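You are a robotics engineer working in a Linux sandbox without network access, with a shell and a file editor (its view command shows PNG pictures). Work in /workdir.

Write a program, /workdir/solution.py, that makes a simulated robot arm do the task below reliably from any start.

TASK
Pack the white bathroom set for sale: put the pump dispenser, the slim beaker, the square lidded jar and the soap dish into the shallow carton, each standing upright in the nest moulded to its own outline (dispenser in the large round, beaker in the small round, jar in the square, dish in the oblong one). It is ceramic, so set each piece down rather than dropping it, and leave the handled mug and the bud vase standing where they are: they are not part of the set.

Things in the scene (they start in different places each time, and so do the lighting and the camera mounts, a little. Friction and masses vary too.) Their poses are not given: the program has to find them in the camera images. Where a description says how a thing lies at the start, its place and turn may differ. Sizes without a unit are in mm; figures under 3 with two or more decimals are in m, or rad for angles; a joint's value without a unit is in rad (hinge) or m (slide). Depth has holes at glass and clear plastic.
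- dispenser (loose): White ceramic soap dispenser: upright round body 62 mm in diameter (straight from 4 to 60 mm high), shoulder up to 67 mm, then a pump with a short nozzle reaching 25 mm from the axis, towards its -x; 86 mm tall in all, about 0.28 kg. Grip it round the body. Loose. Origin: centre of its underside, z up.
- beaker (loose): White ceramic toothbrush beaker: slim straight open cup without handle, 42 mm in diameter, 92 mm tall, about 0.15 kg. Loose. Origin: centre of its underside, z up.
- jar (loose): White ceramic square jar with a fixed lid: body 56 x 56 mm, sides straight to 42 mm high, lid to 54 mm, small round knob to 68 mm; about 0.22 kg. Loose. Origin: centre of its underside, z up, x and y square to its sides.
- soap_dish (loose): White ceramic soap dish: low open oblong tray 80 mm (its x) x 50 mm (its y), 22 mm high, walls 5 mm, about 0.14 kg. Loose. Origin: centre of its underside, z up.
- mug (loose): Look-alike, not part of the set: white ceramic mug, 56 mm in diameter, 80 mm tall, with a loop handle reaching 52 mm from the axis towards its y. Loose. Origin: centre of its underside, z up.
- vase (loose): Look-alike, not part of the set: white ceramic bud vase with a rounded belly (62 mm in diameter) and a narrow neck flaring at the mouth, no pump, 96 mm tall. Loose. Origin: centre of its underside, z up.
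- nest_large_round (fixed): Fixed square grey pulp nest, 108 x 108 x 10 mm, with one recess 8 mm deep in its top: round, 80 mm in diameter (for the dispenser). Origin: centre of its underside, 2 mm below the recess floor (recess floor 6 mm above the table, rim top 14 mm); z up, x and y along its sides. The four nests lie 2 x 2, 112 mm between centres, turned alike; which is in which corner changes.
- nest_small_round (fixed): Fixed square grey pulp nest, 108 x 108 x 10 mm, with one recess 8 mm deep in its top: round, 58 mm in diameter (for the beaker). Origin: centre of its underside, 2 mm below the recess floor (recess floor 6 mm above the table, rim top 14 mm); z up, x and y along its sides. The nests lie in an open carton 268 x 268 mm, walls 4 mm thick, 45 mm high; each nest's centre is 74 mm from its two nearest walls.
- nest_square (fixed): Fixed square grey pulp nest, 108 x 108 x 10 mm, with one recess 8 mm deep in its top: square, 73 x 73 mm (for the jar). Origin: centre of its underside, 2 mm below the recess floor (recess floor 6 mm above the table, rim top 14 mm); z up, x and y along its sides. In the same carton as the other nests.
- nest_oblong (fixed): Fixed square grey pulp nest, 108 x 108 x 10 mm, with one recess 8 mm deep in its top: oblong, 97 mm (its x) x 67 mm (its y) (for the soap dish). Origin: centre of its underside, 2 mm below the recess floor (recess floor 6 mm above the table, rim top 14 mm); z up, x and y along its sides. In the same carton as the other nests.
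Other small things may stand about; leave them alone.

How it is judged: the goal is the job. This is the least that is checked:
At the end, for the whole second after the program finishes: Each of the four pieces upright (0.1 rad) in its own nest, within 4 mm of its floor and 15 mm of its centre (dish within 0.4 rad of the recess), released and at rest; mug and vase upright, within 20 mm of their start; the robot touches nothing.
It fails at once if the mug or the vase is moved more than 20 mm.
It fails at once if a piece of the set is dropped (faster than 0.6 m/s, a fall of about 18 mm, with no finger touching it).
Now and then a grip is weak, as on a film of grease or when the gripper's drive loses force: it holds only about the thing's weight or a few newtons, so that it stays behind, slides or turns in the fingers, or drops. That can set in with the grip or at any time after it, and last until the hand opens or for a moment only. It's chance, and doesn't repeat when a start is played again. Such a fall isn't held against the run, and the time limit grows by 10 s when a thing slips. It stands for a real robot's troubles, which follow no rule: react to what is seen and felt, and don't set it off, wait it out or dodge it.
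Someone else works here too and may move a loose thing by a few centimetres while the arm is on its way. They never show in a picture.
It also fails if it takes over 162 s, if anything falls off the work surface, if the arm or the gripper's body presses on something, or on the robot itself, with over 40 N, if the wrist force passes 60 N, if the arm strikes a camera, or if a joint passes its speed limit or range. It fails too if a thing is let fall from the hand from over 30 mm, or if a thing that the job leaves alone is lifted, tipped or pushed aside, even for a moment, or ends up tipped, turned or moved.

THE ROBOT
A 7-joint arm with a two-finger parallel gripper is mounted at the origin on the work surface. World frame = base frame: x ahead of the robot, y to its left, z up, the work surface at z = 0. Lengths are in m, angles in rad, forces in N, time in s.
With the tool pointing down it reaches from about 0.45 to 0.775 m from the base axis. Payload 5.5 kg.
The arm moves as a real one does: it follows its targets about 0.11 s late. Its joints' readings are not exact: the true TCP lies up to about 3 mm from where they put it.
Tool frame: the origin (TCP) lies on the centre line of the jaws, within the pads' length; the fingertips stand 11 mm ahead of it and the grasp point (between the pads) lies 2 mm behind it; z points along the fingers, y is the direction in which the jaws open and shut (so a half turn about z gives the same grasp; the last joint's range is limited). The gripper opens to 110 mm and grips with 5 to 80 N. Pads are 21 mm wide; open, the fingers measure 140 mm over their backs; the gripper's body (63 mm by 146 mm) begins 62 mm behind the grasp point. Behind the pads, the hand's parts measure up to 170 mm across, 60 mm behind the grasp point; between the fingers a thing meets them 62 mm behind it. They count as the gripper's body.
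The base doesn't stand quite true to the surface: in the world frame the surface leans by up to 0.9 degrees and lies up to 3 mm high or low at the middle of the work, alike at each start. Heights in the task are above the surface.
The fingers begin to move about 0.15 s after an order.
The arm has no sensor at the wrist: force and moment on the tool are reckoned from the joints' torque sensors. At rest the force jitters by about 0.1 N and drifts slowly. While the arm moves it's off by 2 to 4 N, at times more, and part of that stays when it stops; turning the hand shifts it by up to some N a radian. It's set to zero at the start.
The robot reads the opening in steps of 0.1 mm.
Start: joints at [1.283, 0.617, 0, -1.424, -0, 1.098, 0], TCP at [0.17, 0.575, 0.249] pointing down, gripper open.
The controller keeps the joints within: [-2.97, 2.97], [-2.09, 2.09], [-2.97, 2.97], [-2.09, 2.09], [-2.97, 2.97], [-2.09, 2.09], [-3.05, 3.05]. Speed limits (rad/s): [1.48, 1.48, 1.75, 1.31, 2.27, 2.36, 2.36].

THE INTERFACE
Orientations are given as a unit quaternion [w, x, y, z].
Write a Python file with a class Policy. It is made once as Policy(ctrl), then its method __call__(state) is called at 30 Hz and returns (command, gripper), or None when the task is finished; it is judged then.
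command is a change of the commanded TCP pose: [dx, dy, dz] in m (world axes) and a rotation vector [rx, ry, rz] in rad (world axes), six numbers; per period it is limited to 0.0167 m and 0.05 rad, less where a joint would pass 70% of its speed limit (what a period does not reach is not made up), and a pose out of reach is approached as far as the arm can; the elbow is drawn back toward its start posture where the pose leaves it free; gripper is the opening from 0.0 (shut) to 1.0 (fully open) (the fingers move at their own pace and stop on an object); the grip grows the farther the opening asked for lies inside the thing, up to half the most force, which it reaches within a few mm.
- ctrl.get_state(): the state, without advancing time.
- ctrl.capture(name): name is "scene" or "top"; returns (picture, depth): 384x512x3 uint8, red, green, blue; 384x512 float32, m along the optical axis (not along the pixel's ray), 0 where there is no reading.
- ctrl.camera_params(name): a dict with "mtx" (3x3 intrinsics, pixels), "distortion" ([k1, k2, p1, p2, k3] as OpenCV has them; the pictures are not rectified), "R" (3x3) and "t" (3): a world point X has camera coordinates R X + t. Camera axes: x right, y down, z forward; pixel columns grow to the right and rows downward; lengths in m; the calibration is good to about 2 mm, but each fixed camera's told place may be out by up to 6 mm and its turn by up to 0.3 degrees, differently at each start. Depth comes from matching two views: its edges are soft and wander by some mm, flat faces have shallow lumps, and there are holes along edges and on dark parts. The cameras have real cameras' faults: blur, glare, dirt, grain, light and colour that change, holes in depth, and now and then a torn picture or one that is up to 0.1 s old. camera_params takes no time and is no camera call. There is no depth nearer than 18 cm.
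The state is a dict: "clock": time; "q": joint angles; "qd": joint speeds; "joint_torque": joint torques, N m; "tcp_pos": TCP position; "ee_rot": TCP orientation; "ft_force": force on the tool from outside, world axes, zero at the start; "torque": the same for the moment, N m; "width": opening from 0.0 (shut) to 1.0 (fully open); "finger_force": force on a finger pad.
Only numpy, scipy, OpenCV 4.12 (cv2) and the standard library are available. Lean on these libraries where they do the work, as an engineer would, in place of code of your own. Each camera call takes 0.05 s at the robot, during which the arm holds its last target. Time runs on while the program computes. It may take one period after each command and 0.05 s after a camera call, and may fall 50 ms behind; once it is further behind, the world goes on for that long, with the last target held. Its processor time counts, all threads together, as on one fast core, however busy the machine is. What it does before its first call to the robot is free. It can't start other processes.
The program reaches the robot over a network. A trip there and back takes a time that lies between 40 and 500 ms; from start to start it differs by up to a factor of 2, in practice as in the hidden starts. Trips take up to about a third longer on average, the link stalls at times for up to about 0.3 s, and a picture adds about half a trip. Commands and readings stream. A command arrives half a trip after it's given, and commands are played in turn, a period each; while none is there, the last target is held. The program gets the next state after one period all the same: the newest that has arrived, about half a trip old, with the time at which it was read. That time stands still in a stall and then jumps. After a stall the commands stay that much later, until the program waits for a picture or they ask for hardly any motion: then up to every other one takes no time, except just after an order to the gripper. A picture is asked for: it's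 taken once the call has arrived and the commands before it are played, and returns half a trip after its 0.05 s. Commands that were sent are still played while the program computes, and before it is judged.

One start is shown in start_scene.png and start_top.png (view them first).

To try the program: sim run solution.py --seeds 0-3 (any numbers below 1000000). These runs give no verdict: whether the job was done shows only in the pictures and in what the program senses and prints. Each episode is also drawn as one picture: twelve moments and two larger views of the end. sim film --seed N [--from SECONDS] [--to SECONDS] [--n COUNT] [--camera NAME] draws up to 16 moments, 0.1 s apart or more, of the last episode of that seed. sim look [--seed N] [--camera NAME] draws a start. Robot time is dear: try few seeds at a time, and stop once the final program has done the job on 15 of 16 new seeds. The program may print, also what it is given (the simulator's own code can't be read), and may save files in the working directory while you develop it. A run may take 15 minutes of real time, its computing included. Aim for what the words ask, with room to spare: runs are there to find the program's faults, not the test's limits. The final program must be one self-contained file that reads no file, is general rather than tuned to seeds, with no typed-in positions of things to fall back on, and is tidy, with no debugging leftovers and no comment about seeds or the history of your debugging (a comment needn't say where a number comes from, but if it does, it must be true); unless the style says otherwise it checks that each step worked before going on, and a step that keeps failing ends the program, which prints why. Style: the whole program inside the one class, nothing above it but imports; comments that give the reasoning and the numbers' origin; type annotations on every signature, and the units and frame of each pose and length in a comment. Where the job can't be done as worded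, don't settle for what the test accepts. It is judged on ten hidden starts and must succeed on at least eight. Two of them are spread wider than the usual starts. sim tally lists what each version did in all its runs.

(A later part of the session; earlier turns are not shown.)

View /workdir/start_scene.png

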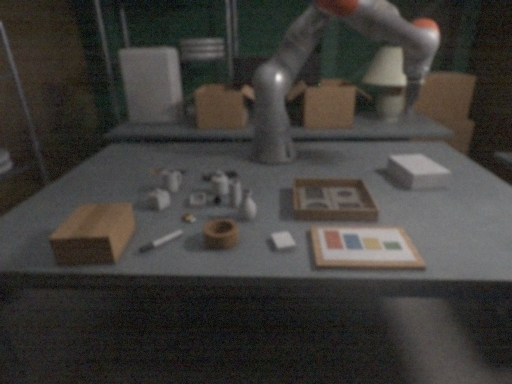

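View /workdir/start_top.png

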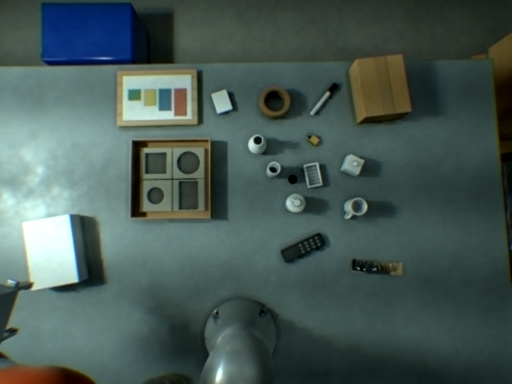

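```bash
cd /workdir && wc solution.py && sed -n 1,520p solution.py
```

```bash
cd /workdir && sed -n 520,1100p solution.py
```

```text
 1003  7504 59860 solution.py
import itertools
from typing import Any, Generator, NamedTuple, Optional

import cv2
import numpy as np
from scipy import ndimage, optimize
from scipy.spatial.transform import Rotation, Slerp


class Policy:
    """Packs the four pieces of the bathroom set into their nests.

    The job is a generator that yields one command per period. It first shows the hand to the
    top camera to correct that camera's told place. Then, until all four are seen seated: look,
    choose a piece and a grip, check with the scene camera that nothing has been moved, pick,
    carry, set down by touch, and step aside to look again.

    Only depth is used: white ceramic on a grey table has too little contrast in bright light.

    Units are m, rad, N and s unless a comment says mm. Frames:
      world  the robot's base frame;
      table  world x and y, with z the height above the (slightly leaning) work surface;
      tool   the TCP's frame, z along the fingers and y along the jaws' travel.
    A "pose" of a thing is [x, y, yaw] in the table frame.
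    """

    Steps = Generator[np.ndarray, None, Any]  # yields commands: world [dx, dy, dz, rx, ry, rz]

    class Failure(Exception):
        """A step has kept failing; the message says which and why."""

    class Shape(NamedTuple):
        round: bool
        rings: tuple  # outline from the foot to the middle: (half x, half y, z), own frame, mm
        period: float  # yaw after which it looks the same, rad; 0 for any yaw
        misfit: float  # largest share of its depth picture that a true match leaves unexplained

    class Found(NamedTuple):
        model: str  # key of the shape that matched: the thing's name, or that plus LYING
        pose: np.ndarray  # [x, y, yaw], table frame
        base: float  # height of the underside above the table, m
        misfit: float  # share of the depth picture left unexplained
        pixels: np.ndarray  # flat indices of the top camera's pixels that it covers

    class Grip(NamedTuple):
        tcp: np.ndarray  # TCP position, table frame, m
        yaw: float  # direction of the tool's x axis, world, rad
        lean: float  # of the hand about the jaws' axis, rad
        width: float  # of the piece between the pads, m
        opening: float  # of the jaws, m
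        shift: float  # of the TCP from the piece's axis along tool x, m
        merit: float  # free room round the hand, less penalties, m

    # Outer sizes are the task's. Inner floors, walls, the jar's lid and the vase's profile,
    # which it does not give, are estimated from depth pictures; the carton's nests are one slab
    # at about their mean height. The ceramics' misfit limits lie between the worst true match and
    # the best false one measured. The order is that of the search: the solid shapes, which match
    # best, claim their pixels before the thin-walled ones are looked for.
    SHAPES = {
        "vase": Shape(True, ((22, 22, 0), (31, 31, 28), (24, 24, 50), (12, 12, 72), (19, 19, 96),
                             (0, 0, 96)), 0.0, 0.2),
        "dispenser": Shape(True, ((31, 31, 0), (31, 31, 60), (22, 22, 67), (11, 11, 67),
                                  (11, 11, 86), (0, 0, 86)), 0.0, 0.18),
        "jar": Shape(False, ((28, 28, 0), (28, 28, 42), (25, 25, 54), (7, 7, 54), (7, 7, 68),
                             (0, 0, 68)), np.pi / 2, 0.2),
        "mug": Shape(True, ((28, 28, 0), (28, 28, 80), (24, 24, 80), (24, 24, 6), (0, 0, 6)),
                     0.0, 0.5),
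        "beaker": Shape(True, ((21, 21, 0), (21, 21, 92), (18, 18, 92), (18, 18, 6), (0, 0, 6)),
                        0.0, 0.47),
        "soap_dish": Shape(False, ((40, 25, 0), (40, 25, 22), (35, 20, 22), (35, 20, 6),
                                   (15, 0, 6)), np.pi, 0.45),
        "carton": Shape(False, ((134, 134, 0), (134, 134, 45), (130, 130, 45), (130, 130, 4),
                                (110, 110, 4), (110, 110, 11), (0, 0, 11)), np.pi / 2, 0.45),
    }
    # The tall pieces may topple when a grip fails. A lying piece's x runs from foot to top, and
    # its origin is on the table, under the point of its axis at which it is gripped.
    LYING, TOPPLES, LYING_MISFIT = " lying", ("beaker", "dispenser", "jar"), 0.25
    # Half sizes of each piece's recess along its own x and y, m (task).
    RECESS = {"soap_dish": (0.0485, 0.0335), "jar": (0.0365, 0.0365),
              "dispenser": (0.040, 0.040), "beaker": (0.029, 0.029)}
    NEST_PITCH = 0.112  # between nest centres, m (task)
    NEST_FLOOR, NEST_RIM = 0.006, 0.014  # above the table, m (task)
    # TCP above the underside, m. Each puts the pads on straight wall above the centre of mass,
    # so that a loose piece hangs upright. The dish's keeps the fingertips 5 mm over the nest's
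    # rim; the others keep the gripper's body above the 96 mm vase.
    GRIP_HEIGHT = {"soap_dish": 0.024, "jar": 0.040, "dispenser": 0.046, "beaker": 0.062}
    OVER_AXIS = 0.003  # TCP above a lying piece's axis, m, to keep the fingertips off the table
    # Height kept under a carried piece, m: more than it can slide before it leaves the pads.
    SLIDE = {"soap_dish": 0.025, "jar": 0.030, "dispenser": 0.030, "beaker": 0.045}

    # The hand, tool frame, m (task).
    STROKE = 0.110  # full opening
    TIP = 0.011  # fingertips ahead of the TCP
    FINGER = 0.015  # thickness of a finger: (140 - 110) / 2
    BODY_BACK = 0.062  # the hand's wide parts begin this far behind the TCP
    BODY_HALF = (0.0315, 0.073)  # the body's half sizes along x and y
    BODY_FACE = 0.0245  # its broad faces from the centre plane, as measured in depth pictures
    # The arm, m: sizes that reproduce the TCP positions it reports from its joint angles.
    SHOULDER, UPPER_ARM, FOREARM, WRIST_TO_TCP = 0.36, 0.42, 0.40, 0.273
    ELBOW = (0.4, 2.05)  # usable bend, rad: short of the stretched arm and of the 2.09 limit
    WORK_AREA = (0.32, 0.90)  # radii about the base within which things are looked for, m

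    PERIOD = 1 / 30  # s
    TIME_LIMIT, SLIP_ALLOWANCE = 162.0, 10.0  # s (task)
    TRAVEL = 0.14  # TCP above the table between jobs, m: fingertips 33 mm over the vase
    FIRM = 25.0  # pad force, N, under which a grip ordered at 40 N counts as weak
    CARRY_SPEED = 0.22  # m/s: slow enough for a piece that slips out to have a chance of standing
    MAX_TRIES = 6  # per piece

    CELL = 0.004  # side of a cell in the height maps, m: a little over one top-camera pixel
    MAP_ORIGIN = np.array([0.1, -0.72])  # table x, y of cell (0, 0), m; the map spans the reach
    MAP_SIZE = (200, 360)  # cells

    def __init__(self, ctrl: Any) -> None:
        # Surface points of every shape, own frame, m. The fine ones are drawn into depth
        # templates, which fattens them by about 0.6 mm, so they are slimmed by as much.
        self.fine = {n: self._surface(s, 1.2, 0.6) for n, s in self.SHAPES.items()}
        self.coarse = {n: self._surface(s, 3.0, 0.0) for n, s in self.SHAPES.items()}
        self.shapes = dict(self.SHAPES)
        for name in self.TOPPLES:
            shape = self.SHAPES[name]
            self.shapes[name + self.LYING] = shape._replace(period=2 * np.pi,
                                                            misfit=self.LYING_MISFIT)
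            for models in (self.fine, self.coarse):
                x, y, z = models[name].T
                models[name + self.LYING] = np.c_[z - self.GRIP_HEIGHT[name], y,
                                                  shape.rings[0][0] / 1000 - x]
        self.ctrl = ctrl
        self.lens = {n: ctrl.camera_params(n) for n in ("top", "scene")}
        self.rays = {n: self._pixel_rays(p) for n, p in self.lens.items()}
        self.eye = {n: -p["R"].T @ p["t"] for n, p in self.lens.items()}  # camera, world, m
        self.plane = {n: np.zeros(3) for n in self.lens}  # table as each sees it: z = [x y 1].p

        self.state = ctrl.get_state()
        self.target = np.array(self.state["tcp_pos"])  # commanded TCP position, world, m
        self.attitude = self._measured_attitude()  # commanded TCP orientation, world
        self.start_bearing = self._polar(self.target)[0]  # about the base, rad
        self.opening = self.STROKE  # commanded opening, m
        self.holding = False
        self.deadline = self.TIME_LIMIT  # robot clock, s

        self.carton: Optional[Policy.Found] = None
        self.nests: dict[str, np.ndarray] = {}  # pose of each piece's recess
        self.floor = np.zeros(384 * 512)  # per top pixel: height of the empty carton, else 0, m
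        self.things: dict[str, Policy.Found] = {}
        self.expected: dict[str, tuple[str, np.ndarray]] = {}  # shape and pose to try first
        self.mouth: Optional[float] = None  # which way a lying beaker opens, world yaw, rad
        self.clutter = np.zeros((0, 3))  # points on unnamed things, table frame, m
        self.scene_before = np.zeros((384, 512))  # scene depth at the last look, m
        self.script = self._job()

    def __call__(self, state: dict) -> Optional[tuple[np.ndarray, float]]:
        self.state = state
        try:
            return next(self.script), self.opening / self.STROKE
        except StopIteration:
            return None
        except self.Failure as why:
            print(f"stopped at {state['clock']:.1f} s: {why}")
            return None

    # ---------------------------------------------------------------- the job

    def _job(self) -> Steps:
        # The arm starts out of the cameras' way, so the first pictures are taken at once and
        # read after the calibration.
        depth = self._photograph()
        yield from self._calibrate()
        tries = dict.fromkeys(self.RECESS, 0)
        vain_looks = 0
        while True:
            self._survey(depth)
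            todo = [n for n in self.RECESS if not self._seated(n)]
            if not todo:
                gaps = ", ".join(f"{n} {1000 * self._play(n):.1f}" for n in self.RECESS)
                print(f"all seen seated at {self.state['clock']:.1f} s; mm to the recess: {gaps}")
                return
            if self.state["clock"] > self.deadline - 12:  # the least that a transfer takes
                raise self.Failure(f"no time left for {', '.join(todo)}")
            plans = {n: self._plan(n) for n in todo
                     if n in self.things and tries[n] < self.MAX_TRIES}
            plans = {n: p for n, p in plans.items() if p is not None}
            if plans:
                name = self._choose_piece({n: p[0] for n, p in plans.items()})
                tries[name] += 1
                vain_looks = 0
                trouble = yield from self._transfer(name, *plans[name])
                if trouble:
                    print(f"{name}: {trouble}; looking again")
            else:
                vain_looks += 1
                if vain_looks == 3:
                    raise self.Failure("; ".join(self._hindrance(n, tries[n]) for n in todo))
            yield from self._step_aside()
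            depth = self._photograph()

    def _hindrance(self, name: str, tries: int) -> str:
        """Why nothing more can be done for a piece."""
        if self.carton is None:
            return f"no carton is seen for the {name}"
        if name not in self.things:
            return f"the {name} is not seen standing or lying anywhere"
        if tries >= self.MAX_TRIES:
            return f"the {name} is not seated after {tries} tries"
        return f"the {name} or its nest is out of reach or blocked"

    def _transfer(self, name: str, pick: Grip, place: Grip) -> Steps:
        """Moves one piece to its nest. Returns what went wrong, or None."""
        route, bottom = self._choose_route(name, pick, place)
        xy, down = pick.tcp[:2], self._pointing_down(pick.yaw, pick.lean)
        self.opening = pick.opening
        yield from self._move(self._world(xy, self.TRAVEL), down)
        # Contact is too stiff and the link too slow to stop a fast descent by force, so it is
        # cleared by sight: at travel height, just over the piece, and before the jaws close.
        found = self.things[name]
        just_over = found.base + self._top(found.model) + self.TIP + 0.015
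        for level in (self.TRAVEL, min(just_over, self.TRAVEL), pick.tcp[2]):
            yield from self._move(self._world(xy, level), down, 0.12)
            if self._scene_changed():
                return "something was moved"
        if not (yield from self._close(pick.width)):
            yield from self._release(pick.opening)
            return "the jaws did not close firmly on it"

        level = bottom + self.GRIP_HEIGHT[name]  # TCP above the table while carrying, m
        turned = self._pointing_down(place.yaw, place.lean)
        trouble = None  # a reason to put the piece back
        held = yield from self._move(self._world(xy, level), down, 0.15)
        if held and self.state["finger_force"] < self.FIRM:
            trouble = "the grip went weak"
        elif held:
            held = yield from self._carry(route, level, turned)
            if held and name == "beaker" and self._lying(name) and self._upside_down():
                trouble, self.mouth = "it was upside down", found.pose[2] + np.pi
                held = yield from self._carry(route[::-1], level, down)
        held = held and (yield from self._set_down(name, pick if trouble else place))
        yield from self._release(place.opening)
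        if not held:
            self.deadline += self.SLIP_ALLOWANCE
            del self.expected[name]
            return "it slipped from the fingers"
        if trouble:
            return f"{trouble}, so it was put back"
        self.expected[name] = name, self.nests[name]
        return None

    def _carry(self, route: np.ndarray, level: float, attitude: Rotation) -> Steps:
        """Takes the TCP along `route` (table x, y, m) at `level` (m above the table), turning
        to `attitude` (world). Returns False if the piece is lost."""
        path = self._world(route, level)
        return ((yield from self._follow(path, attitude, self.CARRY_SPEED))
                and (yield from self._move(path[-1], attitude)))

    def _close(self, width: float) -> Steps:
        """Grips a piece `width` (m) across firmly. Returns whether that worked."""
        # The jaws close at 60 mm/s so as not to knock it, to 2.5 mm inside it: the full 40 N.
        while self.opening > width - 0.0025:
            self.opening = max(self.opening - 0.06 * self.PERIOD, width - 0.0025)
            yield np.zeros(6)
        until = self.state["clock"] + 1.2  # covers the link's longest trip and the fingers' lag
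        while self.state["finger_force"] < self.FIRM and self.state["clock"] < until:
            yield np.zeros(6)
        yield from self._wait(0.15)  # the piece centres itself before its width is read
        self.holding = (self.state["finger_force"] > self.FIRM
                        and abs(self.state["width"] * self.STROKE - width) < 0.005)
< truncated lines 267-275 >
...p that has gone weak keeps what force it has, up to 20 N.
        force = self.state["finger_force"]
        wanted = 14.0 if force > self.FIRM else float(np.clip(force, 14.0, 20.0))
        # Measured: the force grows by 40 N per mm ordered inside the piece, and the pads, which
        # spring back as it falls, are pressed in by 0.3 mm at 40 N.
        self.opening = (self.state["width"] * self.STROKE - wanted / 40e3
                        + 0.0003 * max(force - wanted, 0.0) / 40)
        for _ in range(4):
            until = self.state["clock"] + 0.9
            while self.state["clock"] < until:
                if self.state["finger_force"] < wanted + 5:
                    return
                yield np.zeros(6)
            self.opening += (self.state["finger_force"] - wanted) / 40e3
        raise self.Failure("the grip does not ease")

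    def _lost(self) -> bool:
        """Whether the held piece has left the fingers: they feel nothing and have closed up."""
        return (self.holding and self.state["finger_force"] < 0.3
                and self.state["width"] * self.STROKE < self.opening + 0.0002)

    def _release(self, opening: float) -> Steps:
        """Opens the jaws to `opening` (m) and waits until they are seen there."""
        self.holding = False
        self.opening = opening
        until = self.state["clock"] + 3.0
        while self.state["width"] * self.STROKE < opening - 0.002:
            if self.state["clock"] > until:
                raise self.Failure("the jaws do not open")
            yield np.zeros(6)

    def _set_down(self, name: str, place: Grip) -> Steps:
        """Lowers the held piece at `place` until it is borne. Returns False if it is lost first."""
        seated = self._world(place.tcp[:2], place.tcp[2])  # TCP, piece on the floor, world, m
        # First only so far that a piece which has slid in the pads still hangs free.
        clear = min(self.target[2] - seated[2], self.NEST_RIM - self.NEST_FLOOR + self.SLIDE[name])
        if not (yield from self._move(seated + [0, 0, clear], self.attitude, 0.15)):
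            return False
        yield from self._ease()
        # The force reading has an offset of several N that changes with each move, but is
        # steady to 0.5 N in a slow straight descent; so only rises are used, a large one first.
        hanging = self.state["ft_force"][2]
        if not (yield from self._move(seated + [0, 0, 0.004], self.attitude, 0.06, settle=False)):
            return False
        until = self.state["clock"] + 1.2
        while self.state["tcp_pos"][2] > self.target[2] + 0.0005 and self.state["clock"] < until:
            yield np.zeros(6)
        unloaded = self.state["ft_force"][2]
        if unloaded < hanging + 10:
            # A piece in a weak grip lands unfelt, so the search ends 6 mm below the floor.
            while self.target[2] > seated[2] - 0.006 and self.state["ft_force"][2] < unloaded + 3:
                yield self._command(self.target - [0, 0, 0.003 * self.PERIOD], self.attitude)
        return True

    def _step_aside(self) -> Steps:
        """Rises, then swings to the left until the arm hides nothing from the top camera."""
        above = np.maximum(self._world(self.target[:2], self.TRAVEL), self.target)
        yield from self._move(above, self.attitude, 0.25, settle=False)
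        seen = [f.pose for f in self.things.values()] + list(self.nests.values())
        # Seen from the top camera, the raised arm is displaced outwards, so 0.25 rad is enough.
        bearing = max((self._polar(p)[0] + 0.25 for p in seen), default=self.start_bearing)
        spot = np.array([0.6 * np.cos(bearing), 0.6 * np.sin(bearing), 0.24])  # world, m
        yield from self._move(spot, self._pointing_down(bearing + np.pi))

    # ---------------------------------------------------------------- calibration

    def _calibrate(self) -> Steps:
        """Corrects the top camera's place, whose told errors (6 mm and 0.3 degrees at 1.2 m)
        can exceed a nest's 8 mm of play, by showing it the hand.

        Pointing down the hand is hidden by the arm, so it is tipped by 60 degrees over the middle
        of the work, twice, with the jaws' travel along two different table directions. It is
        tipped sideways, since tipping it forward would pass the wrist's singular pose."""
        self.opening = 0.066
        rows, offsets = [], []
        # TCP (world, m; the fingers clear the vase by 60 mm) and the fingers' heading (rad).
        for spot, heading in (([0.66, 0.15, 0.17], -0.65), ([0.56, 0.0, 0.17], -1.9)):
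            attitude = self._pointing_down(heading, 1.05)
            yield from self._move(np.array(spot), attitude)
            for _ in range(3):
                seen = self._see_hand(self._depth("top", 3))
                if seen is not None:
                    break
            else:
                raise self.Failure("the top camera does not show the hand where it should be")
            rows += seen[0]
            offsets += seen[1]
        self.eye["top"] -= np.linalg.lstsq(np.array(rows), np.array(offsets), rcond=None)[0]

    def _see_hand(self, depth: np.ndarray) -> Optional[tuple[list, list]]:
        """Two world directions, and how far (m) the hand appears displaced along each."""
        axes = self._measured_attitude().as_matrix()
        eye = (self.eye["top"] - self.state["tcp_pos"]) @ axes  # tool frame, m
        rays = self.rays["top"].reshape(-1, 3) @ axes
        points = eye + rays * depth.reshape(-1, 1)  # tool frame, m
        up = np.sign(eye[0])
        # The body's broad face gives the displacement along tool x.
        face = (np.abs(points - [up * self.BODY_FACE, 0, -0.1]) < [0.02, 0.05, 0.02]).all(axis=1)
        # The fingers' outlines, traced to the hand's centre plane, give that along tool y: soft
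        # edges widen each finger evenly and so leave its middle where it is.
        cut = eye - rays * (eye[0] / rays[:, :1])
        solid = (np.abs(points[:, 0]) < 0.05) & (np.abs(cut[:, 2] + 0.018) < 0.018)
        middle = (self.opening + self.FINGER) / 2
        fingers = [cut[solid & (np.abs(cut[:, 1] - s * middle) < 0.028), 1] for s in (-1, 1)]
        if face.sum() < 100 or min(len(f) for f in fingers) < 25:
            return None
        left, right = (f.mean() for f in fingers)
        if abs(right - left - 2 * middle) > 0.006:
            return None
        across = np.array([-eye[1] / eye[0], 1.0, 0.0])  # tool y, square to the line of sight
        return ([axes[:, 0], axes @ across],
                [np.median(points[face, 0]) - up * self.BODY_FACE, (left + right) / 2])

    # ---------------------------------------------------------------- seeing

    @staticmethod
    def _pixel_rays(lens: dict) -> np.ndarray:
        """Per pixel, the world vector that leads 1 m along the optical axis."""
        pixels = np.dstack(np.meshgrid(np.arange(512.0), np.arange(384.0))).reshape(-1, 1, 2)
        ideal = cv2.undistortPoints(pixels, lens["mtx"], lens["distortion"]).reshape(384, 512, 2)
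        return np.dstack([ideal, np.ones((384, 512))]) @ lens["R"]

    def _depth(self, camera: str, count: int) -> np.ndarray:
        """Median depth (m) of `count` pictures, against grain and torn frames; NaN in holes."""
        stack = np.array([self.ctrl.capture(camera)[1] for _ in range(count)])
        valid = (stack > 0).sum(axis=0, keepdims=True)
        stack = np.sort(np.where(stack > 0, stack, np.nan), axis=0)  # NaN sorts last
        middle = np.concatenate([(valid - 1) // 2, valid // 2]).clip(0)
        return np.take_along_axis(stack, middle, axis=0).mean(axis=0)

    def _photograph(self) -> np.ndarray:
        """Returns the top camera's depth (m). The scene camera's is taken first and kept, so
        that any move which the top pictures miss still shows as a change."""
        self.scene_before = self._depth("scene", 3)
        return self._depth("top", 4)

    def _cloud(self, camera: str, depth: np.ndarray) -> np.ndarray:
        """The point that each pixel shows, table frame, m."""
        points = self.eye[camera] + self.rays[camera] * depth[..., None]
        points[..., 2] -= points[..., :2] @ self.plane[camera][:2] + self.plane[camera][2]
        return points

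    def _fit_table(self, camera: str, depth: np.ndarray) -> None:
        """Fits the work surface's plane (world, m) to a camera's `depth` (m)."""
        points = (self.eye[camera] + self.rays[camera] * depth[..., None])[::2, ::2].reshape(-1, 3)
        points = points[self._in_work_area(points) & (np.abs(points[:, 2]) < 0.03)]
        design = np.c_[points[:, :2], np.ones(len(points))]
        keep = np.ones(len(points), bool)
        for band in (0.010, 0.006, 0.004, 0.004, 0.004):  # narrows to twice the depth's grain, m
            self.plane[camera] = np.linalg.lstsq(design[keep], points[keep, 2], rcond=None)[0]
            keep = np.abs(design @ self.plane[camera] - points[:, 2]) < band

    def _in_work_area(self, points: np.ndarray) -> np.ndarray:
        """Which points (table frame, m) lie ahead of the robot, in or near its reach."""
        radius = np.hypot(points[..., 0], points[..., 1])
        return (points[..., 0] > 0.2) & (radius > self.WORK_AREA[0]) & (radius < self.WORK_AREA[1])

    def _survey(self, depth: np.ndarray) -> None:
        """Finds every thing in the top camera's `depth` (m); what is left over is clutter."""
        if self.carton is None:
            self._fit_table("top", depth)
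            self._fit_table("scene", self.scene_before)
        cloud = self._cloud("top", depth).reshape(-1, 3)
        cloud[~self._in_work_area(cloud) | (cloud[:, 2] > 0.13)] = np.nan  # above: the arm
        if self.carton is None:
            self._find_nests(cloud)
        if self.carton is None:
            return
        # Things that are where they were go first, so that a search cannot take their pixels.
        # All stand at the start; later on, a piece that has left its place may be lying.
        searches = [(n, [model], pose) for n, (model, pose) in self.expected.items()]
        searches += [(n, [n, n + self.LYING] if self.things and n in self.TOPPLES else [n], None)
                     for n in self.SHAPES if n != "carton"]
        self.things = {}
        for name, models, near in searches:
            found = None if name in self.things else self._find(models, cloud, near)
            if found is not None:
                self.things[name] = found
                self.expected[name] = found.model, found.pose
                cloud[found.pixels] = np.nan
        if "beaker" in self.things and self._lying("beaker"):
            # From above its two ends look alike. Until it has been seen in the hand, the mouth
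            # is taken to point away from the base, as the hand then reaches it more easily.
            found = self.things["beaker"]
            mouth = self._polar(found.pose)[0] if self.mouth is None else self.mouth
            if np.cos(found.pose[2] - mouth) < 0:
                pose = self._end_for_end(found.model, found.pose)
                self.things["beaker"] = found._replace(pose=pose)
        raised = cloud[:, 2] - self.floor > 0.007
        raised = ndimage.binary_opening(raised.reshape(384, 512), np.ones((2, 2))).ravel()
        self.clutter = cloud[raised] * [1, 1, 1.15]  # soft depth makes small things look low
        if "mug" in self.things:
            self.clutter = np.r_[self.clutter, self._handle(cloud)]

    def _handle(self, cloud: np.ndarray) -> np.ndarray:
        """Top points (table frame, m) of the mug's handle. It is too thin to show in full, so
        the specks it leaves in `cloud` (table frame, m) only tell on which side it is."""
        centre = self.things["mug"].pose[:2]
        specks = cloud[(np.linalg.norm(cloud[:, :2] - centre, axis=1) < 0.056)
                       & (cloud[:, 2] - self.floor > 0.02)]
        side = self._polar(specks[:, 2] @ (specks[:, :2] - centre))[0]
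        # It reaches 52 mm from the axis (task) and is no higher than the mug.
        bar = itertools.product(np.linspace(0.028, 0.052, 9), np.linspace(-0.008, 0.008, 5),
                                [self._top("mug")])
        return self._posed(np.array(list(bar)), [*centre, side])

    def _find(self, models: list[str], cloud: np.ndarray,
              near: Optional[np.ndarray]) -> Optional[Found]:
        """The best match of any of the shapes `models` in `cloud` (table frame, m): at pose
        `near`, or anywhere."""
        fits = []
        for model in models:
            starts = self._candidates(model, cloud) if near is None else [near]
            if model.endswith(self.LYING):  # only the close fit can tell the foot from the top
                starts += [self._end_for_end(model, pose) for pose in starts]
            fits += [self._fit(model, cloud, pose) for pose in starts]
        fits = [f for f in fits if f is not None and f.misfit < self.shapes[f.model].misfit]
        return fits[int(np.argmin([f.misfit for f in fits]))] if fits else None

    def _end_for_end(self, name: str, pose: np.ndarray) -> np.ndarray:
        """The pose of a lying shape that covers the same place as `pose`, the other way round."""
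        ends = self.coarse[name][:, 0].min() + self.coarse[name][:, 0].max()
        return pose + np.r_[self._turn(pose[2]) @ [ends, 0], np.pi]

    def _candidates(self, name: str, cloud: np.ndarray) -> list[np.ndarray]:
        """Rough poses at which a map of the heights looks most like the shape."""
        standing = np.c_[cloud[:, :2], cloud[:, 2] - self.floor]
        standing = standing[standing[:, 2] > 0.005]
        half = int(self._radius(name) / self.CELL) + 4
        heights = self._rasterise(standing, self.MAP_ORIGIN, self.CELL, self.MAP_SIZE)
        heights = np.pad(ndimage.gaussian_filter(heights, 0.5), half)
        # Yaws so close that the outline moves by under three cells from one to the next.
        yaws = np.arange(0, self.shapes[name].period + 1e-6, 3 * self.CELL / self._radius(name))
        costs = []
        for yaw in yaws:
            template = self._rasterise(self._posed(self.coarse[name], [0, 0, yaw]),
                                       -half * self.CELL, self.CELL, (2 * half + 1,) * 2)
            mask = ndimage.binary_dilation(template > 0, iterations=2).astype(np.float32)
            template = ndimage.gaussian_filter(template, 1.0)
            costs.append(cv2.matchTemplate(heights, template, cv2.TM_SQDIFF, mask=mask)
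                         / (template ** 2 * mask).sum())
        best, which = np.min(costs, axis=0), np.argmin(costs, axis=0)
        dips = np.argwhere((best == ndimage.minimum_filter(best, 9)) & (best < 0.8))
        dips = dips[np.argsort(best[tuple(dips.T)])[:1 if name == "carton" else 3]]
        return [np.r_[self.MAP_ORIGIN + d * self.CELL, yaws[which[tuple(d)]]] for d in dips]

    def _fit(self, name: str, cloud: np.ndarray, start: np.ndarray) -> Optional[Found]:
```

```text
    def _fit(self, name: str, cloud: np.ndarray, start: np.ndarray) -> Optional[Found]:
        """Refines pose `start` by drawing the shape as the top camera would see it, soft edges
        included, and sliding that picture over the measured heights."""
        fine, blur = 0.0016, 2.0  # template cell, m; depth's blur in cells (about one pixel)
        level = 0.7 * self._top(name)  # height of the plane in which the two are compared, m
        lever = self._radius(name) / fine  # makes a turn comparable with a shift in cells
        half = int(lever + 0.045 / fine)  # with room for the perspective lean of a tall shape
        near = np.flatnonzero((np.abs(cloud[:, :2] - start[:2]) < half * fine + 0.03).all(axis=1))
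        traced = self._trace(cloud[near], level)[:, :2]
        pose = np.array(start, float)
        for _ in range(3):
            # On the table the underside is at 0; in the carton it is on a floor or on a rim.
            inside = self._over_carton(pose[:2])
            low, high = (0.001, self.NEST_RIM + 0.004) if inside else (-0.003, 0.003)
            model = self._posed(self.fine[name], pose) + [0, 0, self.NEST_FLOOR * inside + 1e-6]
            drawn = self._rasterise(self._trace(model, level), pose[:2] - half * fine, fine,
                                    (2 * half + 1,) * 2)
            cover = ndimage.gaussian_filter((drawn > 0).astype(float), blur)
            heights = ndimage.gaussian_filter(drawn.astype(float), blur)
            heights -= cover * self.NEST_FLOOR * inside
            cells = (traced - pose[:2]) / fine
            covered = ndimage.map_coordinates(cover, cells.T + half, order=1)
            use = covered > 0.004
            pixels, cells = near[use], cells[use]
            # A pixel spans about four cells; half of the shape has to be in sight.
            if covered.sum() < 0.5 * cover.sum() / 4:
                return None

            def residual(change: np.ndarray) -> np.ndarray:
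                """Height errors, mm, for a shift and a turn (cells) and an underside (mm)."""
                turn = change[2] / lever if self.shapes[name].period else 0.0
                at = ((cells - change[:2]) @ self._turn(turn)).T + half
                share = ndimage.map_coordinates(cover, at, order=1)
                predicted = (ndimage.map_coordinates(heights, at, order=1)
                             + share * change[3] / 1000 + (1 - share) * self.floor[pixels])
                return (predicted - cloud[pixels, 2]) * 1000

            fit = optimize.least_squares(
                residual, [0, 0, 0, 500 * (low + high)], loss="soft_l1", f_scale=4.0, ftol=1e-3,
                bounds=([-8, -8, -8, 1000 * low], [8, 8, 8, 1000 * high]), method="dogbox")
            pose += np.r_[fit.x[:2] * fine, fit.x[2] / lever]
            if np.abs(fit.x[:3]).max() < 1.5:
                break
        size = np.abs(fit.fun + 1000 * (cloud[pixels, 2] - self.floor[pixels])).mean()
        misfit = np.abs(fit.fun).mean() / size
        return self.Found(name, pose, fit.x[3] / 1000 * inside, misfit, pixels)

    def _trace(self, points: np.ndarray, level: float) -> np.ndarray:
        """Moves the x and y of `points` (table frame, m) along the top camera's lines of sight
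        to height `level` (m). Their z is kept."""
        eye = self.eye["top"] - [0, 0, self._world(self.eye["top"][:2], 0.0)[2]]
        scale = (eye[2] - level) / (eye[2] - points[:, 2:])
        return np.c_[eye[:2] + (points[:, :2] - eye[:2]) * scale, points[:, 2]]

    def _find_nests(self, cloud: np.ndarray) -> None:
        """Finds the carton by its walls, then which recess is in which corner."""
        carton = self._find(["carton"], cloud, None)
        if carton is None:
            return
        points = cloud[carton.pixels]
        corners = [self._turn(carton.pose[2]) @ c * self.NEST_PITCH / 2 + carton.pose[:2]
                   for c in ((1, 1), (1, -1), (-1, -1), (-1, 1))]
        layouts = []
        for yaw in (carton.pose[2], carton.pose[2] + np.pi / 2):  # the oblong may lie either way
            cost = np.zeros((4, 4))
            for (i, name), (j, centre) in itertools.product(enumerate(self.RECESS),
                                                            enumerate(corners)):
                local = (points[:, :2] - centre) @ self._turn(yaw)
                on_nest = (np.abs(local) < 0.052).all(axis=1)
                rim = np.clip(0.5 - self._inset(name, local[on_nest]) / 0.008, 0, 1)  # soft edge
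                cost[i, j] = np.var(points[on_nest, 2] - rim * (self.NEST_RIM - self.NEST_FLOOR))
            rows, columns = optimize.linear_sum_assignment(cost)
            layouts.append((cost[rows, columns].sum(), yaw, list(columns)))
        _, yaw, columns = min(layouts)
        self.nests = {n: np.r_[corners[j], yaw] for n, j in zip(self.RECESS, columns)}
        self.carton = carton
        # A piece that stands close outside a wall must not become part of the carton's picture.
        local = (points[:, :2] - carton.pose[:2]) @ self._turn(carton.pose[2])
        own = (np.abs(local) < 0.142).all(axis=1)
        self.floor[carton.pixels[own]] = points[own, 2]

    def _over_carton(self, xy: np.ndarray) -> bool:
        """Whether table `xy` (m) is within the carton's walls."""
        if self.carton is None:
            return False
        local = (xy - self.carton.pose[:2]) @ self._turn(self.carton.pose[2])
        return bool((np.abs(local) < 0.130).all())

    def _inset(self, name: str, local: np.ndarray) -> np.ndarray:
        """How far (m) points (x, y in the nest's frame, m) lie inside a piece's recess."""
        if self.SHAPES[name].round:
            return self.RECESS[name][0] - np.linalg.norm(local, axis=1)
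        return (self.RECESS[name] - np.abs(local)).min(axis=1)

    def _play(self, name: str) -> float:
        """Least gap (m) between a found piece and the wall of its recess; negative outside."""
        outline = self._posed(self.coarse[name], self.things[name].pose)[:, :2]
        nest = self.nests[name]
        return float(self._inset(name, (outline - nest[:2]) @ self._turn(nest[2])).min())

    def _seated(self, name: str) -> bool:
        """A piece whose outline clears the recess by the fit's 1.5 mm can only be on its floor."""
        return name in self.things and not self._lying(name) and self._play(name) > 0.0015

    def _lying(self, name: str) -> bool:
        """Whether a found piece lies on its side."""
        return self.things[name].model != name

    def _upside_down(self) -> bool:
        """Whether the beaker, held on end in the leaning hand, shows the top camera its base."""
        cloud = self._cloud("top", self._depth("top", 3)).reshape(-1, 3)
        end = (self.target[2] - self._world(self.target[:2], 0.0)[2]
               + self._top("beaker") - self.GRIP_HEIGHT["beaker"])  # above the table, m
        middle = np.linalg.norm(self._trace(cloud, end)[:, :2] - self.target[:2], axis=1) < 0.011
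        # A base is level with the end; through a mouth the view goes some 50 mm deeper.
        return bool(middle.any() and abs(np.median(cloud[middle, 2]) - end) < 0.012)

    def _scene_changed(self) -> bool:
        """Whether the scene camera, which sees under the hand, shows a thing moved since the
        last look. Two pictures must agree, so that a torn one raises no alarm."""
        before = self._cloud("scene", self.scene_before)
        # Edges jitter by a pixel, so each depth is compared with the range among its neighbours.
        square = np.ones((3, 3), np.uint8)
        nearest = cv2.erode(np.nan_to_num(self.scene_before, nan=0.0), square)
        farthest = cv2.dilate(np.nan_to_num(self.scene_before, nan=9.0), square)
        was_thing = self._in_work_area(before) & (before[..., 2] > 0.008) & ~self._arm_mask(before)
        for _ in range(2):
            depth = self._depth("scene", 1)
            now = self._cloud("scene", depth)
            is_thing = (self._in_work_area(now) & (now[..., 2] > 0.008) & ~self._arm_mask(now)
                        & ~self._hand_mask())
            gone = was_thing & (depth > farthest + 0.015)
            come = is_thing & (depth < nearest - 0.015)
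            if ndimage.binary_opening(gone | come, np.ones((2, 2))).sum() < 8:
                return False
        return True

    def _arm_mask(self, cloud: np.ndarray) -> np.ndarray:
        """Pixels of `cloud` (table frame, m) on or beside what is taller than any piece."""
        tall = (cloud[..., 2] > 0.115) & (cloud[..., 0] > 0.1)
        return cv2.dilate(tall.astype(np.uint8), np.ones((9, 9), np.uint8)) > 0

    def _hand_mask(self) -> np.ndarray:
        """The scene camera's pixels that the hand may cover, its calibration error included."""
        jaws = self.opening / 2 + self.FINGER
        boxes = (((-0.02, 0.02), (-jaws, jaws), (-self.BODY_BACK, self.TIP)),
                 ((-0.035, 0.035), (-0.085, 0.085), (-0.14, -self.BODY_BACK)),
                 ((-0.055, 0.055), (-0.055, 0.055), (-0.22, -0.135)))  # tool frame, m
        lens, mask = self.lens["scene"], np.zeros((384, 512), np.uint8)
        for box in boxes:
            corners = self.attitude.apply(list(itertools.product(*box))) + self.target
            pixels = cv2.projectPoints(corners, cv2.Rodrigues(lens["R"])[0], lens["t"],
                                       lens["mtx"], lens["distortion"])[0]
            cv2.fillConvexPoly(mask, cv2.convexHull(np.rint(pixels).astype(np.int32)), 1)
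        return cv2.dilate(mask, np.ones((11, 11), np.uint8)) > 0

    # ---------------------------------------------------------------- planning

    def _obstacles(self, but: str, loose_only: bool = False) -> np.ndarray:
        """Height map (m above the table) of everything except the piece `but`; or only of the
        ceramics that are still standing about."""
        parts = [self._posed(self.coarse[f.model], f.pose) + [0, 0, f.base]
                 for n, f in self.things.items()
                 if n != but and not (loose_only and self._over_carton(f.pose[:2]))]
        if not loose_only:
            carton = self._posed(self.coarse["carton"], self.carton.pose)
            carton[:, 2] = carton[:, 2].clip(self.NEST_RIM - 1e-4)
            parts += [carton, self.clutter]
        return self._rasterise(np.vstack(parts + [np.zeros((0, 3))]), self.MAP_ORIGIN, self.CELL,
                               self.MAP_SIZE)

    def _tops_near(self, but: str, xy: np.ndarray) -> np.ndarray:
        """Top points (table frame, m) of the obstacles that a hand at `xy` (m) could touch."""
        heights = self._obstacles(but)
        tops = np.c_[np.argwhere(heights > 0) * self.CELL + self.MAP_ORIGIN, heights[heights > 0]]
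        return tops[np.linalg.norm(tops[:, :2] - xy, axis=1) < (0.33 if self._lying(but) else 0.14)]

    def _room(self, tops: np.ndarray, grip: Grip) -> float:
        """Least distance (m) from `tops` (table frame, m) to the hand coming straight down into
        `grip`. More than 15 mm counts as 15; a grip out of the arm's reach has -1."""
        down = self._pointing_down(grip.yaw, grip.lean)
        bend = self._elbow(self._wrists(np.array([grip.tcp, [*grip.tcp[:2], self.TRAVEL]]), down))
        if bend.min() < self.ELBOW[0] or bend.max() > self.ELBOW[1]:
            return -1.0
        local = (tops[:, :2] - grip.tcp[:2]) @ self._turn(grip.yaw)
        jaws = grip.opening / 2 + self.FINGER
        # The finger carriages reach 30 mm beyond the pads, (170 - 110) / 2, so may pass the body.
        body = (self.BODY_HALF[0], max(self.BODY_HALF[1], grip.opening / 2 + 0.03))
        # Cross-sections of the pads, finger roots, body, flange and wrist: how far behind the TCP
        # each is and its half sizes, m (those the task omits are estimated from pictures).
        # Upright, the first of each part stands for all of it.
        sections = [(-self.TIP, 0.012, jaws), (0.02, 0.018, jaws), (self.BODY_BACK, *body)]
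        if grip.lean:
            sections += [(0.005, 0.012, jaws), (0.04, 0.018, jaws), (0.1, *body), (0.135, *body),
                         (0.135, 0.05, 0.05), (0.19, 0.05, 0.05), (self.WRIST_TO_TCP, 0.11, 0.09)]
        sine, cosine, room = np.sin(grip.lean), np.cos(grip.lean), 0.015
        for back, half_x, half_y in sections:
            gaps = np.c_[np.abs(local + [back * sine, 0]) - [half_x * cosine, half_y],
                         grip.tcp[2] + back * cosine - half_x * abs(sine) - tops[:, 2]]
            room = np.linalg.norm(gaps.clip(0), axis=1).min(initial=room)
        return float(room)

    def _plan(self, name: str) -> Optional[tuple[Grip, Grip]]:
        """How to pick a piece and how to place it, or None if no way leaves 3 mm of room."""
        # The hand leans only if it must: to reach farther in or out, or to get past a neighbour.
        # A lying piece is taken with the hand leaning one way and set down with it leaning the
        # other, a quarter turn in all.
        upright = ((0.0,), (0.15, -0.15), (0.3, -0.3))
        for leans in ((np.pi / 4,), (0.65, 0.95), (0.5,)) if self._lying(name) else upright:
            picks = [g for lean in leans for g in self._picks(name, lean)]
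            for index in np.argsort([-g.merit for g in picks]):
                place = self._placing(name, picks[index])
                if place is not None:
                    return picks[index], place
        return None

    def _picks(self, name: str, lean: float) -> list[Grip]:
        """The usable grips on a piece with the hand leaning by `lean` (rad)."""
        found, shape = self.things[name], self.SHAPES[name]
        tops = self._tops_near(name, found.pose[:2])
        straight = self._polar(found.pose)[0] + np.pi  # yaw with the last joint at 0
        half_x, half_y = np.array(shape.rings[0][:2]) / 1000
        height = self.GRIP_HEIGHT[name]
        # Ways to grip: the tool's yaw, the piece's width between the pads, and the TCP's shift.
        if self._lying(name):
            ways, height = [(found.pose[2], 2 * half_y, 0.0)], half_x + self.OVER_AXIS
        elif shape.round:
            ways = [(straight + a, 2 * half_x, 0.0) for a in np.arange(12) * np.pi / 12]
        else:
            # An oblong piece can also be taken off-centre, which moves the hand off a neighbour.
            slack = half_x - half_y
            ways = [(found.pose[2], 2 * half_y, s) for s in {0.0, slack, -slack}]
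            ways.append((found.pose[2] + np.pi / 2, 2 * half_x, 0.0))
        picks = []
        for (way, width, shift), margin in itertools.product(ways, (0.012, 0.009, 0.006)):
            twist = self._wrap(way - straight, np.pi)
            yaw = straight + twist
            tcp = np.r_[found.pose[:2] + self._turn(yaw) @ [shift, 0], found.base + height]
            # On a lying piece the fingers point to its foot, whichever way round tool x is.
            sense = -np.sign(np.cos(yaw - way)) if self._lying(name) else 1.0
            grip = self.Grip(tcp, yaw, sense * lean, width, width + 2 * margin, shift, 0.0)
            room = self._room(tops, grip)
            # Room beside the piece matters as much as room outside the fingers; after that a
            # centred grip across the narrow way with little twist of the wrist is preferred.
            merit = (min(room, margin) + 0.3 * room - 0.2 * abs(shift)
                     - 0.05 * (width - 2 * half_y) - 0.0005 * abs(twist))
            if room > 0.003:
                picks.append(grip._replace(merit=merit))
        return picks

    def _placing(self, name: str, pick: Grip) -> Optional[Grip]:
        """The hand's place with the piece, held as in `pick`, in the middle of its recess."""
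        nest, period = self.nests[name], self.SHAPES[name].period or np.pi / 12
        tops = self._tops_near(name, nest[:2])
        tops = tops[tops[:, 2] > self.NEST_RIM]
        if (self._inset(name, (tops[:, :2] - nest[:2]) @ self._turn(nest[2])) > 0.006).sum() > 4:
            return None  # something else has fallen into the recess and has to go first
        # Joint 7's angle (but for its sign) at the pick, and the yaw it gives at the nest.
        wrist = self._wrap(pick.yaw - self._polar(pick.tcp)[0] - np.pi, 2 * np.pi)
        carried = self._polar(nest)[0] + np.pi + wrist
        aligned = pick.yaw + nest[2] - self.things[name].pose[2]
        lean, shift = pick.lean, pick.shift
        if self._lying(name):
            # What was up now points back along the fingers. Righted pieces are measured to sit
            # some 2 mm farther out than the grip height alone would put them.
            lean, shift = lean - np.sign(lean) * np.pi / 2, np.sign(lean) * (self.OVER_AXIS + 0.002)
        best = None
        for yaw in aligned + np.arange(0, 2 * np.pi - 1e-6, period):
            twist = self._wrap(yaw - carried, 2 * np.pi)
            tcp = np.r_[nest[:2] + self._turn(yaw) @ [shift, 0],
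                        self.NEST_FLOOR + self.GRIP_HEIGHT[name]]
            # The jaws part only 6 mm a side here, to stay clear of the walls and neighbours.
            place = pick._replace(tcp=tcp, yaw=yaw, lean=lean, opening=pick.width + 0.012)
            room = self._room(tops, place)
            # Fingers that point outwards bring the wrist near its singular pose.
            outwards = max(0.0, np.sin(lean) * np.cos(yaw - self._polar(nest)[0]))
            merit = room - 0.001 * abs(twist) - 0.01 * outwards
            if (room > 0.003 and abs(wrist + twist) < 2.6  # joint 7 ends at 3.05 rad
                    and (best is None or merit > best.merit)):
                best = place._replace(merit=merit)
        return best

    def _choose_piece(self, picks: dict[str, Grip]) -> str:
        """A lying piece goes first, while the carton has room for the leaning hand. Next is a
        piece with room round it, since that frees its neighbours; among those, the nearest to
        the carton, since that clears the others' way."""
        return max((self._lying(n), min(g.merit, 0.012) - 0.02 * abs(g.lean)
                    - 0.003 * np.linalg.norm(g.tcp[:2] - self.carton.pose[:2]), n)
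                   for n, g in picks.items())[2]

    def _choose_route(self, name: str, pick: Grip, place: Grip) -> tuple[np.ndarray, float]:
        """Table x, y (m) of the way to the nest, and the height (m) of the piece's underside.

        Ceramic is carried low and round tall things rather than over them, so that it falls
        little and on nothing if the grip fails."""
        # 15 mm is left beside things, and 35 beside the ceramics, which someone may move.
        heights = np.maximum(self._widen(self._obstacles(name), 0.015),
                             self._widen(self._obstacles(name, loose_only=True), 0.035))
        # Height that the underside needs at each place for the piece and for the fingers.
        below = self._widen(heights, self._radius(name) + abs(pick.shift))
        needed = np.maximum(below, self._widen(heights, pick.width / 2 + self.FINGER)
                            - (self.GRIP_HEIGHT[name] - self.TIP))
        if self._lying(name):  # it swings round on the way, so it goes over everything
            needed[:] = self.NEST_FLOOR + self._top("vase")
        # Curves in bearing and radius about the base, which keeps them within reach.
        a, b = self._polar(pick.tcp), self._polar(place.tcp)
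        inner, outer = min(a[1], b[1], 0.45) - 1e-6, max(a[1], b[1], 0.76) + 1e-6
        s = np.linspace(0, 1, 60)[:, None]
        options = []
        for share, bulge in itertools.product((0.0, 0.25, 0.5, 0.75), np.linspace(-0.4, 0.4, 17)):
            control = a + share * (b - a) + [0, bulge]
            bearing, radius = ((1 - s) ** 2 * a + 2 * s * (1 - s) * control + s ** 2 * b).T
            if radius.min() < inner or radius.max() > outer:
                continue
            route = radius[:, None] * np.c_[np.cos(bearing), np.sin(bearing)]
            cells = tuple(np.rint((route - self.MAP_ORIGIN) / self.CELL).astype(int)
                          .clip(0, np.array(self.MAP_SIZE) - 1).T)
            steps = np.linalg.norm(np.gradient(route, axis=0), axis=1)
            bottom = max(needed[cells].max(), self.things[name].base) + self.SLIDE[name]
            # A metre over a thing of the vase's height counts as four over the bare table.
            cost = steps @ (1 + 30 * below[cells]) + 3 * bottom
            options.append((cost, len(options), route, bottom))
        return min(options)[2:]

    def _widen(self, heights: np.ndarray, radius: float) -> np.ndarray:
        """A height map (m) with everything in it grown sideways by `radius` (m)."""
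        size = 2 * round(radius / self.CELL) + 1
        return cv2.dilate(heights, cv2.getStructuringElement(cv2.MORPH_ELLIPSE, (size, size)))

    # ---------------------------------------------------------------- moving

    def _command(self, position: np.ndarray, attitude: Rotation) -> np.ndarray:
        """The command that takes the target to `position` (world, m) and `attitude` (world)."""
        command = np.r_[position - self.target, (attitude * self.attitude.inv()).as_rotvec()]
        self.target, self.attitude = np.array(position), attitude
        return command

    def _wait(self, seconds: float) -> Steps:
        """Holds still for `seconds` of the robot's clock, which stands still in a stall."""
        until = self.state["clock"] + seconds
        while self.state["clock"] < until:
            yield np.zeros(6)

    def _follow(self, path: np.ndarray, attitude: Rotation, speed: float) -> Steps:
        """Streams the way along `path` (world, m) at `speed` (m/s), turning to `attitude`
        (world). Returns False, having stopped, if a held piece is lost."""
        # The turn is taken relative to the arm's bearing, so the last joint goes the short way.
        first = Rotation.from_euler("z", -self._polar(path[0])[0]) * self.attitude
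        last = Rotation.from_euler("z", -self._polar(path[-1])[0]) * attitude
        turn = (last * first.inv()).as_rotvec()
        bearings = self._polar(path)[:, 0]
        attitudes = (Rotation.from_euler("z", bearings[:, None])
                     * Rotation.from_rotvec(np.linspace(0, 1, len(path))[:, None] * turn) * first)
        wrists = self._wrists(path, attitudes)
        # Each stretch takes as long as its slowest part needs. The rates (rad/s) are a little
        # under the controller's: 1.5 for the tool, 70% of 1.48 and 1.31 for joints 1 and 4.
        seconds = np.max([np.linalg.norm(np.diff(path, axis=0), axis=1) / speed,
                          (attitudes[1:] * attitudes[:-1].inv()).magnitude() / 1.2,
                          np.abs(np.diff(self._polar(wrists)[:, 0])) / 0.75,
                          np.abs(np.diff(self._elbow(wrists))) / 0.75], axis=0)
        times = np.r_[0, np.cumsum(seconds + 1e-6)]
        rate = np.convolve(np.ones(int(times[-1] / self.PERIOD) + 1), np.ones(9))  # 0.3 s ramps
        ticks = np.minimum(np.cumsum(rate) / rate.sum(), 1.0) * times[-1]
        positions = np.array([np.interp(ticks, times, c) for c in path.T]).T
        for position, turned in zip(positions, Slerp(times, attitudes)(ticks)):
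            if self._lost():
                return False
            yield self._command(position, turned)
        return True

    def _move(self, goal: np.ndarray, attitude: Rotation, speed: float = 0.42,
              settle: bool = True) -> Steps:
        """Goes to `goal` (world, m) and `attitude` (world) at `speed` (m/s), on an arc about
        the base, and waits until the arm is there. Returns False if a held piece is lost."""
        for _ in range(3):
            if (np.linalg.norm(goal - self.target) > 1e-4
                    or (attitude * self.attitude.inv()).magnitude() > 1e-3):
                bearing, radius = np.linspace(self._polar(self.target), self._polar(goal), 40).T
                path = np.c_[radius * np.cos(bearing), radius * np.sin(bearing),
                             np.linspace(self.target[2], goal[2], 40)]
                if not (yield from self._follow(path, attitude, speed)):
                    return False
            if not settle:
                return True
            # An arm that stands still for longer than any stall and is not there has had part
            # of a command cut off by the controller; the rest is sent anew.
            still_since, last = self.state["clock"], self.state["tcp_pos"]
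            while self.state["clock"] < still_since + 0.7:
                if self._lost():
                    return False
                if (np.linalg.norm(self.state["tcp_pos"] - goal) < 0.001
                        and (self._measured_attitude() * attitude.inv()).magnitude() < 0.005):
                    return True
                if np.linalg.norm(self.state["tcp_pos"] - last) > 0.0005:
                    still_since, last = self.state["clock"], self.state["tcp_pos"]
                yield np.zeros(6)
            self.target, self.attitude = np.array(self.state["tcp_pos"]), self._measured_attitude()
        raise self.Failure(f"the arm does not reach {np.round(goal, 3)}")

    # ---------------------------------------------------------------- geometry

    def _measured_attitude(self) -> Rotation:
        """The TCP's orientation (world) in the latest state."""
        return Rotation.from_quat(np.roll(self.state["ee_rot"], -1))

    def _wrists(self, positions: np.ndarray, attitude: Rotation) -> np.ndarray:
        """Shoulder-to-wrist vectors (world, m) for TCP `positions` (world, m) and `attitude`."""
        return positions - attitude.apply([0, 0, self.WRIST_TO_TCP]) - [0, 0, self.SHOULDER]

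    def _elbow(self, wrists: np.ndarray) -> np.ndarray:
        """The elbow's bend (rad) for shoulder-to-wrist vectors (world, m)."""
        cosine = (((wrists ** 2).sum(axis=1) - self.UPPER_ARM ** 2 - self.FOREARM ** 2)
                  / (2 * self.UPPER_ARM * self.FOREARM))
        return np.arccos(cosine.clip(-1, 1))

    def _world(self, xy: np.ndarray, height: float) -> np.ndarray:
        """World position(s), m, of the point(s) `height` (m) above table `xy` (m)."""
        z = xy @ self.plane["top"][:2] + self.plane["top"][2] + height
        return np.concatenate([xy, z[..., None]], axis=-1)

    def _top(self, name: str) -> float:
        """A shape's height, m."""
        return float(self.coarse[name][:, 2].max())

    def _radius(self, name: str) -> float:
        """A shape's greatest distance from its axis, m."""
        return float(np.linalg.norm(self.coarse[name][:, :2], axis=1).max())

    @staticmethod
    def _pointing_down(yaw: float, lean: float = 0.0) -> Rotation:
        """Tool orientation (world) with the fingers down, tool x at `yaw` (rad) and the
        fingertips swung towards tool x by `lean` (rad)."""
        return Rotation.from_euler("ZXY", [yaw, np.pi, lean])

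    @staticmethod
    def _polar(points: np.ndarray) -> np.ndarray:
        """Bearing (rad) and radius (m) about the base of world point(s) (m)."""
        x, y = points[..., 0], points[..., 1]
        return np.stack([np.arctan2(y, x), np.hypot(x, y)], axis=-1)

    @staticmethod
    def _wrap(angle: float, period: float) -> float:
        """`angle` (rad) brought within half a `period` (rad) of zero."""
        return (angle + period / 2) % period - period / 2

    @staticmethod
    def _turn(yaw: float) -> np.ndarray:
        """The matrix that turns x, y by `yaw` (rad)."""
        return np.array([[np.cos(yaw), -np.sin(yaw)], [np.sin(yaw), np.cos(yaw)]])

    def _posed(self, points: np.ndarray, pose: Any) -> np.ndarray:
        """`points` (own frame, m) of a thing at `pose`, in the table frame."""
        return np.c_[points[:, :2] @ self._turn(pose[2]).T + pose[:2], points[:, 2]]

    @staticmethod
    def _rasterise(points: np.ndarray, origin: Any, cell: float, size: tuple) -> np.ndarray:
        """Greatest z (m) of `points` (m) in each `cell` (m) of a grid starting at `origin` (m)."""
        index = np.rint((points[:, :2] - origin) / cell).astype(int)
        keep = ((index >= 0) & (index < size)).all(axis=1)
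        heights = np.zeros(size, np.float32)
        np.maximum.at(heights, tuple(index[keep].T), points[keep, 2].astype(np.float32))
        return heights

    @staticmethod
    def _surface(shape: Shape, spacing: float, slimming: float) -> np.ndarray:
        """Points (own frame, m) `spacing` mm apart on a shape's surface, its upright walls each
        moved `slimming` mm into the material."""
        rings, loops = np.array(shape.rings, float), []
        for a, b in zip(rings[:-1], rings[1:]):
            inward = slimming * np.sign(b[2] - a[2])
            for half_x, half_y, z in np.linspace(a, b, int(np.abs(b - a).max() / spacing) + 2):
                half = np.maximum([half_x - inward, half_y - inward], 0)
                if b[2] == a[2]:  # a level face must not stick out past the slimmed walls
                    half = np.minimum(half, np.maximum(a[:2], b[:2]) - slimming)
                count = int(2 * half.max() / spacing) + 2
                if shape.round:
                    angles = np.linspace(0, 2 * np.pi, 4 * count)
                    loop = np.c_[np.cos(angles), np.sin(angles)]
                else:
                    run, one = np.linspace(-1, 1, count), np.ones(count)
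                    sides = np.r_[np.c_[run, one], np.c_[one, run]]
                    loop = np.r_[sides, -sides]
                loops.append(np.c_[loop * half, np.full(len(loop), z)])
        return np.vstack(loops) / 1000
```

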